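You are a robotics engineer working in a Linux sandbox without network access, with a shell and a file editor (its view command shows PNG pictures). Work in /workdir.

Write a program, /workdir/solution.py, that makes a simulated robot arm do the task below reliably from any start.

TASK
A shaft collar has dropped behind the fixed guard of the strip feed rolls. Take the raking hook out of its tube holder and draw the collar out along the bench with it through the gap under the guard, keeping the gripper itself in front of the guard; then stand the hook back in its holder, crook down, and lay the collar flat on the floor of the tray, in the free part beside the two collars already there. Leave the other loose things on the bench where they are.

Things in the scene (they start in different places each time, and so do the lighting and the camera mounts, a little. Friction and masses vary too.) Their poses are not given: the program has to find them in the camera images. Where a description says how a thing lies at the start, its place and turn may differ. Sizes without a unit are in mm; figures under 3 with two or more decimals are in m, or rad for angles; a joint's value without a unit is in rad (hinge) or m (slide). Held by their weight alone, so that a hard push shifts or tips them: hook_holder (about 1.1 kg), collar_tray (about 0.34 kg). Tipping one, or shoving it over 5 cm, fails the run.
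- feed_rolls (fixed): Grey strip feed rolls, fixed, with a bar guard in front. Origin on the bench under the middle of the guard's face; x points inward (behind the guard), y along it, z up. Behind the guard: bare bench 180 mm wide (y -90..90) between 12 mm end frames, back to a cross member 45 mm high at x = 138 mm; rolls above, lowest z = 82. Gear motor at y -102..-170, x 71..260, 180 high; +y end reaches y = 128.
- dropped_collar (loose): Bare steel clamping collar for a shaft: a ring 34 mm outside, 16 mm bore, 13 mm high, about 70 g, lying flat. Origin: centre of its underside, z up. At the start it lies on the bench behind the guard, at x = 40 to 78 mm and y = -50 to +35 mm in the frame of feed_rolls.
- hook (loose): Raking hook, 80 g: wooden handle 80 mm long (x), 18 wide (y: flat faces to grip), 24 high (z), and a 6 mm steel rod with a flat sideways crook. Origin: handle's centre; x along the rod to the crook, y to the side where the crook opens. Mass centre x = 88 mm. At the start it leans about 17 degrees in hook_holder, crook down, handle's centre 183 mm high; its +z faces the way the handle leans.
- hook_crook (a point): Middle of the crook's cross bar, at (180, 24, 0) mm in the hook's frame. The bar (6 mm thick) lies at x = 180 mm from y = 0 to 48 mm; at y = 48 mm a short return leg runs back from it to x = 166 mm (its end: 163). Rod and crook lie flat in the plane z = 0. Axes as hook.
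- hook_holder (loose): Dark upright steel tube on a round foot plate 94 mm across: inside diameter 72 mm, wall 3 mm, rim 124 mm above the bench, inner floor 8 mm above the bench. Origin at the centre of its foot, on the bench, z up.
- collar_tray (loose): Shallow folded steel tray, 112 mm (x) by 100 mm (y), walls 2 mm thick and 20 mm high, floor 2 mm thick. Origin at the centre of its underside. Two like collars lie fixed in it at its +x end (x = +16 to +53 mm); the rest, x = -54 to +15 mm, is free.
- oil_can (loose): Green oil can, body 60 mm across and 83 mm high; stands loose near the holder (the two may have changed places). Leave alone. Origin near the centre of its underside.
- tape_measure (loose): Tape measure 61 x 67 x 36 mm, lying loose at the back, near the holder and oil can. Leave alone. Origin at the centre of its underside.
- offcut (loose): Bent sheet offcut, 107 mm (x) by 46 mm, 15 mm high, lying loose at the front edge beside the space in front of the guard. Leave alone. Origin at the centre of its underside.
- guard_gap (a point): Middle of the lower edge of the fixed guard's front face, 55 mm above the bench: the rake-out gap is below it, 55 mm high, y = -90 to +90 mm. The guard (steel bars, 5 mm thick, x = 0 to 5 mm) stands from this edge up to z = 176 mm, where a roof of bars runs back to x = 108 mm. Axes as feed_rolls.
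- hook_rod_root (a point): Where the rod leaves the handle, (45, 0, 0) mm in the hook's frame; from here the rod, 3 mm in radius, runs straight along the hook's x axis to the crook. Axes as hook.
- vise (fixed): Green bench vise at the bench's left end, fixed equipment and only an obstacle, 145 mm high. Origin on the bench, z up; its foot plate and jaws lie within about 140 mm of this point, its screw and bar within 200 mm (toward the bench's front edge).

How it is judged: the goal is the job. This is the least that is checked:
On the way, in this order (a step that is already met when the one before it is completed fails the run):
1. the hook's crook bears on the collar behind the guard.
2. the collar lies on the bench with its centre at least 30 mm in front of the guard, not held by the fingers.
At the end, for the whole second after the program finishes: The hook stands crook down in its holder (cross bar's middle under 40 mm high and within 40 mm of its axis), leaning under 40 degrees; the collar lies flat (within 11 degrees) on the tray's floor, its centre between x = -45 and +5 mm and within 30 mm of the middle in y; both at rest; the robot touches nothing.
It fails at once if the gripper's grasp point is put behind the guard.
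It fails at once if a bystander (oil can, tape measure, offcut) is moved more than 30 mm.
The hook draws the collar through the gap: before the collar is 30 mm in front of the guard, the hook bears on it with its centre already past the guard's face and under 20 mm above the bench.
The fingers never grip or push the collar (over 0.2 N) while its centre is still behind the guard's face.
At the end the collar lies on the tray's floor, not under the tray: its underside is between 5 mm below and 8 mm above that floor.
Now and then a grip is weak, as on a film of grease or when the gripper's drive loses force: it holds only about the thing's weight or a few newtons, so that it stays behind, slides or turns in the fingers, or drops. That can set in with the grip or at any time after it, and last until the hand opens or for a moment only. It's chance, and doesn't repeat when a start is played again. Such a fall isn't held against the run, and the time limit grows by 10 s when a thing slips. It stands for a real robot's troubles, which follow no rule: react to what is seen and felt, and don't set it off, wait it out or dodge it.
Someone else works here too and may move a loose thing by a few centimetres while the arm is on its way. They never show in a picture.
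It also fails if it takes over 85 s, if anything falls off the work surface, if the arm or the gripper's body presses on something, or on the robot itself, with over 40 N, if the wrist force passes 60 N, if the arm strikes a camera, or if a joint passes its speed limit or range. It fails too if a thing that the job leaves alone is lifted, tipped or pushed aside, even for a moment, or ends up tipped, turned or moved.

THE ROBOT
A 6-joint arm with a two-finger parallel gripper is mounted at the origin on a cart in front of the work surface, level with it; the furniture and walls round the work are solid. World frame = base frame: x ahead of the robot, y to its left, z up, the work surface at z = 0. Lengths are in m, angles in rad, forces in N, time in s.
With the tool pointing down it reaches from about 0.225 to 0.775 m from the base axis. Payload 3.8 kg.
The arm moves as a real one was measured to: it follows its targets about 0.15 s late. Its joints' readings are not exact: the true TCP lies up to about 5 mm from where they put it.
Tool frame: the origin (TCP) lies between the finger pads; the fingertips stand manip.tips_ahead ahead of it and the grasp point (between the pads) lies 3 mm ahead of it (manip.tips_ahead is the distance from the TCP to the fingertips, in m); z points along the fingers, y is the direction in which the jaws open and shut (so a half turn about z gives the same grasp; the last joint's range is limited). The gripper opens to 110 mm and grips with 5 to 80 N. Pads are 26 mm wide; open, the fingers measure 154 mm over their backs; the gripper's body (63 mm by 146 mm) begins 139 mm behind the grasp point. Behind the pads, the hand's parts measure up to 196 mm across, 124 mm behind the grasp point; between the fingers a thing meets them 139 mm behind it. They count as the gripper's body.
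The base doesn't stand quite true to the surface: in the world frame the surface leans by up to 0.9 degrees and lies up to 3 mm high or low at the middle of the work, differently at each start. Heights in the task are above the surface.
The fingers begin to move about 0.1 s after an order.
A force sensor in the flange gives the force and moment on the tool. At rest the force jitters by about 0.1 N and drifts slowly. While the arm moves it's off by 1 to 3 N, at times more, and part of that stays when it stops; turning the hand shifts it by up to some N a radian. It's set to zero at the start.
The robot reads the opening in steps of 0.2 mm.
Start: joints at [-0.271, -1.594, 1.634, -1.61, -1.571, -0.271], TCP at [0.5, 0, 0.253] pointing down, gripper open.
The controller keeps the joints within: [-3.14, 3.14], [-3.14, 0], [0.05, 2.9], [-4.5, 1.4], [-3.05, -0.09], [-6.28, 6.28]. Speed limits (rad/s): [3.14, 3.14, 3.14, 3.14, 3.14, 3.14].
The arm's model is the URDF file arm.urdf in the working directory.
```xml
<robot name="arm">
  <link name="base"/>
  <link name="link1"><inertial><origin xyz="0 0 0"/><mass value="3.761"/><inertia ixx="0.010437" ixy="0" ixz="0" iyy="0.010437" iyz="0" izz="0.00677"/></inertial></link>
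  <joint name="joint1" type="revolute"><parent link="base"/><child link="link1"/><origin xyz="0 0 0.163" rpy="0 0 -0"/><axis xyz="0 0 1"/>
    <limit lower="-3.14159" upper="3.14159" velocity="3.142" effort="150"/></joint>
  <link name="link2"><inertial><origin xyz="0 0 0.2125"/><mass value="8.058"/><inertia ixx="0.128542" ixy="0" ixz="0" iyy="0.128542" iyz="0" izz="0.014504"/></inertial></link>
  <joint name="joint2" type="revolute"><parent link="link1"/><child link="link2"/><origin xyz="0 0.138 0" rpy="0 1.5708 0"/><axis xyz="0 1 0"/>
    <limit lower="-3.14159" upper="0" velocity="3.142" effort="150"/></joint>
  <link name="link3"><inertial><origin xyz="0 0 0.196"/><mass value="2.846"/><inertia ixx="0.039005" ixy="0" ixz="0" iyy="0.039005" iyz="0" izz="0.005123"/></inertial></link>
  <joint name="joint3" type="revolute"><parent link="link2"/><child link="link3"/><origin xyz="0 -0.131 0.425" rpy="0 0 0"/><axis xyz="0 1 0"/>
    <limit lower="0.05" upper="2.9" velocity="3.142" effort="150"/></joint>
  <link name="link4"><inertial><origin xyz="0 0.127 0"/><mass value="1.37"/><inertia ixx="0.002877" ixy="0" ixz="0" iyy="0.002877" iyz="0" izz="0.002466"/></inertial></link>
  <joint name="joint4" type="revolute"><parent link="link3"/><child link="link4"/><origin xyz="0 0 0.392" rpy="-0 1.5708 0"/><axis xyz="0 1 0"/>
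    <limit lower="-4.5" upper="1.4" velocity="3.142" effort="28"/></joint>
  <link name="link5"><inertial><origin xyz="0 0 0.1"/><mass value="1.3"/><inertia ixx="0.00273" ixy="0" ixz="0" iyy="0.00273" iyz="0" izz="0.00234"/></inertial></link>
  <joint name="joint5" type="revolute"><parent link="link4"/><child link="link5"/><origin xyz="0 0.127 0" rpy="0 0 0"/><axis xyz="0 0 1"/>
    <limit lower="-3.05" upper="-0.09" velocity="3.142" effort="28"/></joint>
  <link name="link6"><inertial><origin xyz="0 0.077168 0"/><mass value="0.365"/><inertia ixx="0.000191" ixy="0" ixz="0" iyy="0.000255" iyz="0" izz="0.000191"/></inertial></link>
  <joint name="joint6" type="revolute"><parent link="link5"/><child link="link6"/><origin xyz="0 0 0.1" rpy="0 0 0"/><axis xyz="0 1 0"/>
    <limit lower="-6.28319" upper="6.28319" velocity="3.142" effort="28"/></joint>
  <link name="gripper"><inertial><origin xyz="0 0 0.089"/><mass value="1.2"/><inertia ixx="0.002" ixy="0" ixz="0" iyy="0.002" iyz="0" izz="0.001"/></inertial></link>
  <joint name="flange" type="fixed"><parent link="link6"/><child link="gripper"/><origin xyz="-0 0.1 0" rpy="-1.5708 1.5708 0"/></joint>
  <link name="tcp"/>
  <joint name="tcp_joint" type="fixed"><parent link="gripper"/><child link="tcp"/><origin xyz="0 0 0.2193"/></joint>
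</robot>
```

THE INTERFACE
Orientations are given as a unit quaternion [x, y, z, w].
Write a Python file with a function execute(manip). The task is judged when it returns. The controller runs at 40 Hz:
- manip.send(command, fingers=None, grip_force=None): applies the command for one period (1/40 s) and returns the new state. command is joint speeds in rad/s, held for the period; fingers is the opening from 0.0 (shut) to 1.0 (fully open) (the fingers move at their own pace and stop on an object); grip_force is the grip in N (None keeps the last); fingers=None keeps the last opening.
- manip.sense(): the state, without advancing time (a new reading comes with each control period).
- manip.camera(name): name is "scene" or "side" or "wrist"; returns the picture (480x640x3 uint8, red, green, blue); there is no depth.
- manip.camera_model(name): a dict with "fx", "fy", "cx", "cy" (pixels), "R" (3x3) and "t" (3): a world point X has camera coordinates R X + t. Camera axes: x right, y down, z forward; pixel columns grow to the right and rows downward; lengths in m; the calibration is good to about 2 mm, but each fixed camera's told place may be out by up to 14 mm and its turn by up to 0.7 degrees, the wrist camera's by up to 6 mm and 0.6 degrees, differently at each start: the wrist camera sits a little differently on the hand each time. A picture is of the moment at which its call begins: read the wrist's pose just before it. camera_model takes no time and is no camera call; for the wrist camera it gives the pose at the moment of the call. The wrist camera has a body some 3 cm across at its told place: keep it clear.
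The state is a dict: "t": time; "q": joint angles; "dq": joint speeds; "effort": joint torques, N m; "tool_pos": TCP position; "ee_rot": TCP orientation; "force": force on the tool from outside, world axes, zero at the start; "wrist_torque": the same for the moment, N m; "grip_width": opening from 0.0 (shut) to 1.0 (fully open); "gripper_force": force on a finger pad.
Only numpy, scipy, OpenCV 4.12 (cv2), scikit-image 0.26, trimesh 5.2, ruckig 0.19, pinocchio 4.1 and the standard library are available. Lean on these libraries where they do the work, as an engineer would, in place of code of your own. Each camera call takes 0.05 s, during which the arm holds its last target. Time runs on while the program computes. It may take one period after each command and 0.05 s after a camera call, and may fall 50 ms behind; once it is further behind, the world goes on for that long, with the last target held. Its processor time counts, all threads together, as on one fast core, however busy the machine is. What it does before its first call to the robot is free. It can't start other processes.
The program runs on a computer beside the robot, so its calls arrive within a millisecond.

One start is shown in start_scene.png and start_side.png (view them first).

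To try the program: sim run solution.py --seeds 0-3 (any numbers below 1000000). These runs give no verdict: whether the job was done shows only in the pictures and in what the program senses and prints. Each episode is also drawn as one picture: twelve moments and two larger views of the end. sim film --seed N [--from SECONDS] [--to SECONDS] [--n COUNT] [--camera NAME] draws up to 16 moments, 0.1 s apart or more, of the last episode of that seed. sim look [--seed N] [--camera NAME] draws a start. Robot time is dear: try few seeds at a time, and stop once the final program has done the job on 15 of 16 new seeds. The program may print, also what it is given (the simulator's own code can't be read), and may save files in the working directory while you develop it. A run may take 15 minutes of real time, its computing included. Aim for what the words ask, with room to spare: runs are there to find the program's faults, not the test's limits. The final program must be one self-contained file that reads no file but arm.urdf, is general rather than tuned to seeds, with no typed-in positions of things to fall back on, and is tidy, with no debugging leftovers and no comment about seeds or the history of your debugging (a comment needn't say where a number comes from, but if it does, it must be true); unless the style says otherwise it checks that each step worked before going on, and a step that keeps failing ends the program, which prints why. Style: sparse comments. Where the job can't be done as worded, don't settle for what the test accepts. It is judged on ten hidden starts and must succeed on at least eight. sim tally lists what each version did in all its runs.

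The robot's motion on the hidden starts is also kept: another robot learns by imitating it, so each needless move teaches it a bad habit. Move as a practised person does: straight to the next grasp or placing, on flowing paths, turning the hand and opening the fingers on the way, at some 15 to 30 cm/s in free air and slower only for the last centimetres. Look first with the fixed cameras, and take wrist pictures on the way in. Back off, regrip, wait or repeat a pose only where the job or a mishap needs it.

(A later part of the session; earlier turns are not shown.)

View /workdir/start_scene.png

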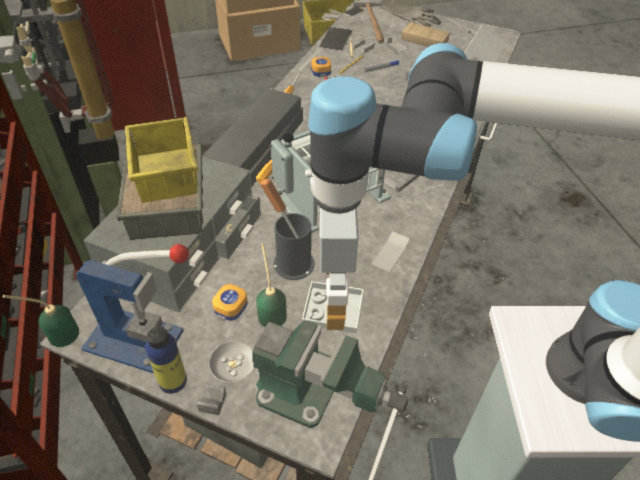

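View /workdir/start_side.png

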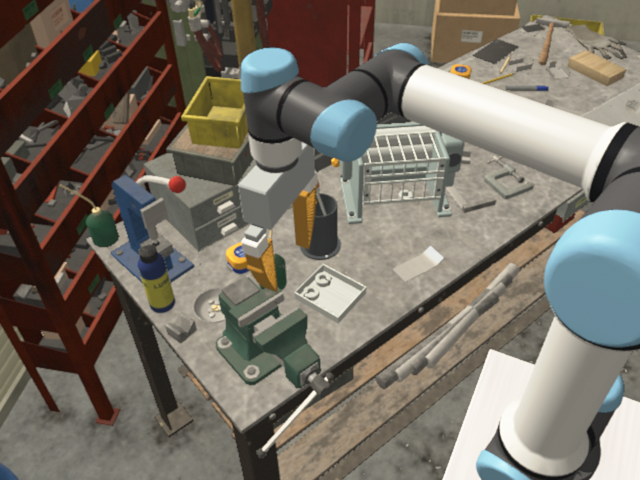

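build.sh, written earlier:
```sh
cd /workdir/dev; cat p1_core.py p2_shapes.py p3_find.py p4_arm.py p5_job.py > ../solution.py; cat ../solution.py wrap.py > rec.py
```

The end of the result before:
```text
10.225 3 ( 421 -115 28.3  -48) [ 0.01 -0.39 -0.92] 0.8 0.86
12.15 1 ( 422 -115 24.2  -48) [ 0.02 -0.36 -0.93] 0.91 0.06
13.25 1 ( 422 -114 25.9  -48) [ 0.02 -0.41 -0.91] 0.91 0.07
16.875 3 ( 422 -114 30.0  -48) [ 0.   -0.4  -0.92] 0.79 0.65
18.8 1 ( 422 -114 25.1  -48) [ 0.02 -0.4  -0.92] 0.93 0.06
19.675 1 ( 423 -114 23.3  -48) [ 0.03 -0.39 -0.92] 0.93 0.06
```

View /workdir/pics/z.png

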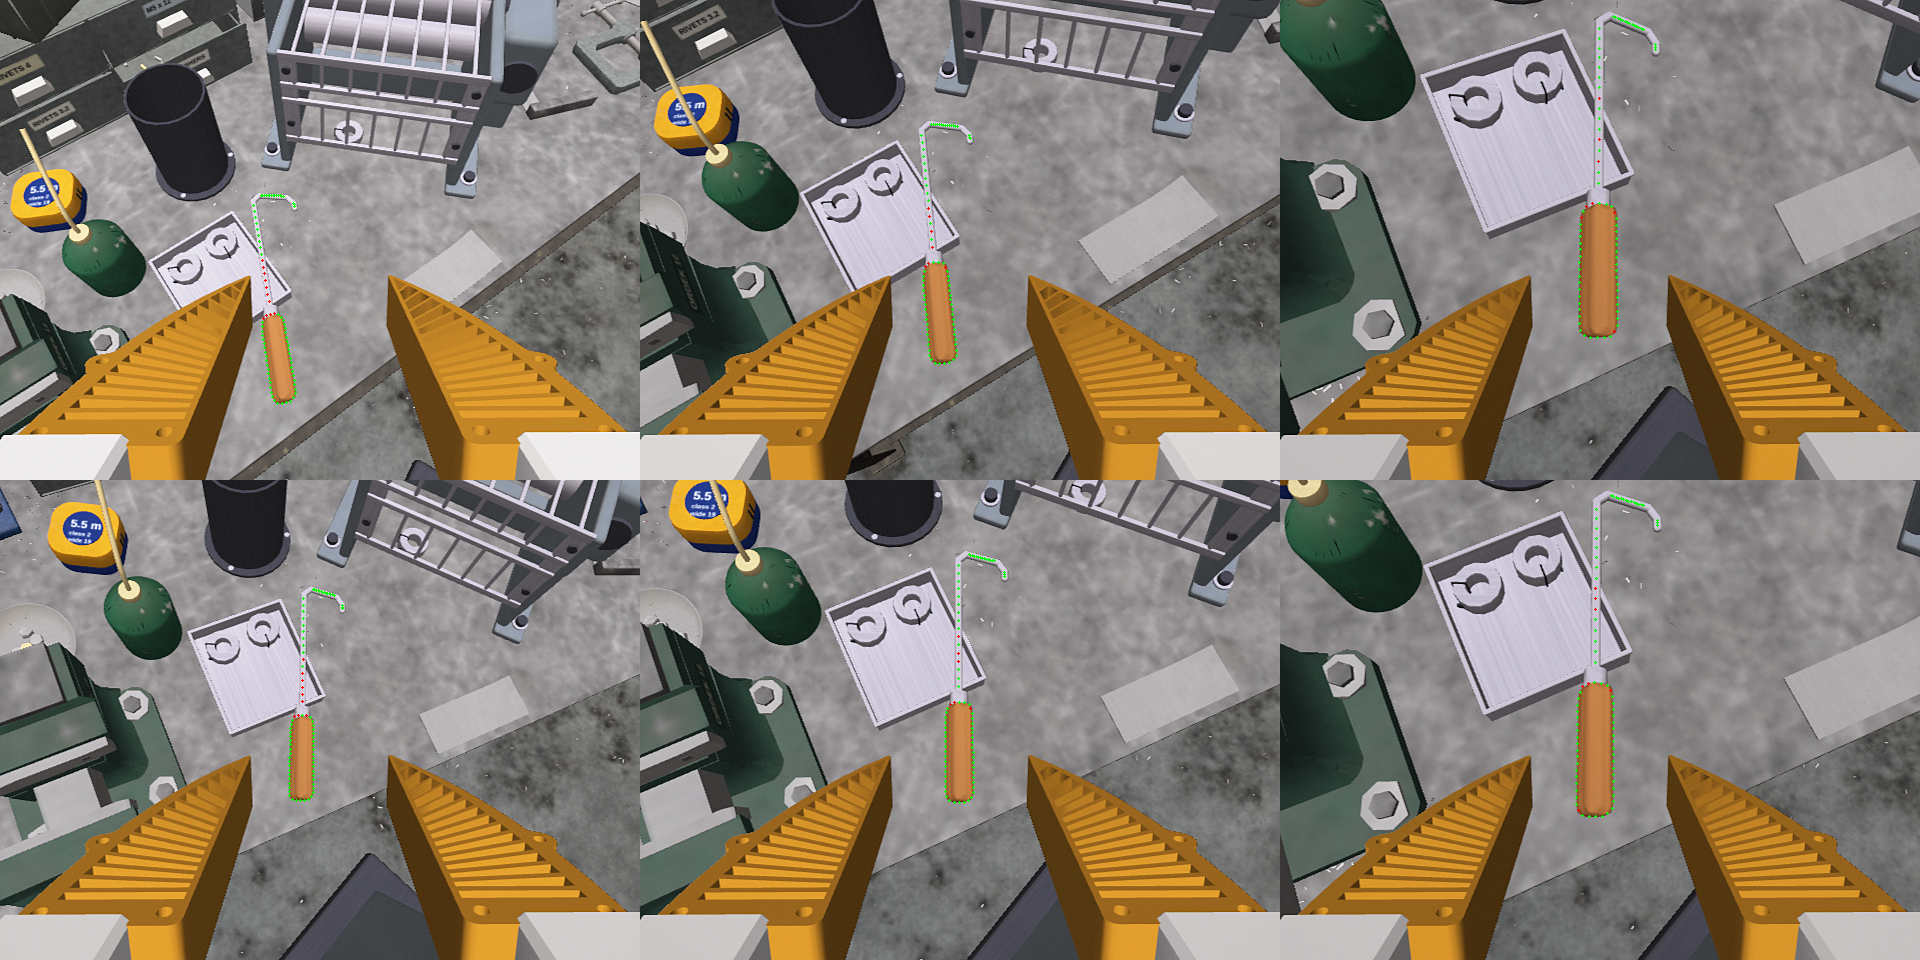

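```bash
cd /workdir/dev; sh build.sh; echo '[["rake",2.5,"loose",0.35],["rake",5.6,"loose",99],["stow_hook",0.45,"loose",99],["lay_collar",1.05,"drop",0.3]]' > scen.json; cd ..; sim run dev/inj.py --seeds 9-12 | grep -v drawn
```

```text
seed 9: ran (24.04 s, 0.09 s of it while the program computed)
  peaks (forces smoothed over 0.04 s; joint_speed as a share of its limit): {'wrist_N': 11.27, 'joint_speed': 0.63}; upsets: ['collar_tray was moved 22 mm at 7.7 s']
  printed:
    scenario ['lay_collar', 1.05, 'drop', 0.3]
    20.7 s, trying to lay the collar in the tray: the load slipped out of the fingers
    log 0.5138 t 22.6
seed 10: ran (26.92 s, 0.23 s of it while the program computed)
  peaks (forces smoothed over 0.04 s; joint_speed as a share of its limit): {'wrist_N': 9.63, 'joint_speed': 0.67}
  printed:
    scenario ['stow_hook', 0.45, 'loose', 99]
    13.0 s, trying to stand the hook in its holder: the hook has turned in the fingers
    log 0.5265 t 25.5
seed 11: ran (27.39 s, 0.37 s of it while the program computed)
  peaks (forces smoothed over 0.04 s; joint_speed as a share of its limit): {'wrist_N': 12.42, 'joint_speed': 0.54}
  printed:
    scenario ['rake', 5.6, 'loose', 99]
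    13.3 s, trying to stand the hook in its holder: the hook has turned in the fingers
    log 0.5114 t 25.9
seed 12: ran (18.25 s, 0.23 s of it while the program computed)
  peaks (forces smoothed over 0.04 s; joint_speed as a share of its limit): {'wrist_N': 6.78, 'joint_speed': 0.72}
  printed:
    scenario ['rake', 2.5, 'loose', 0.35]
    7.8 s, trying to rake the collar out: the hook has turned too far in the fingers to rake with
    Stopped: the move would leave the joint range
    log 0.5210 t 16.8
4 run
```

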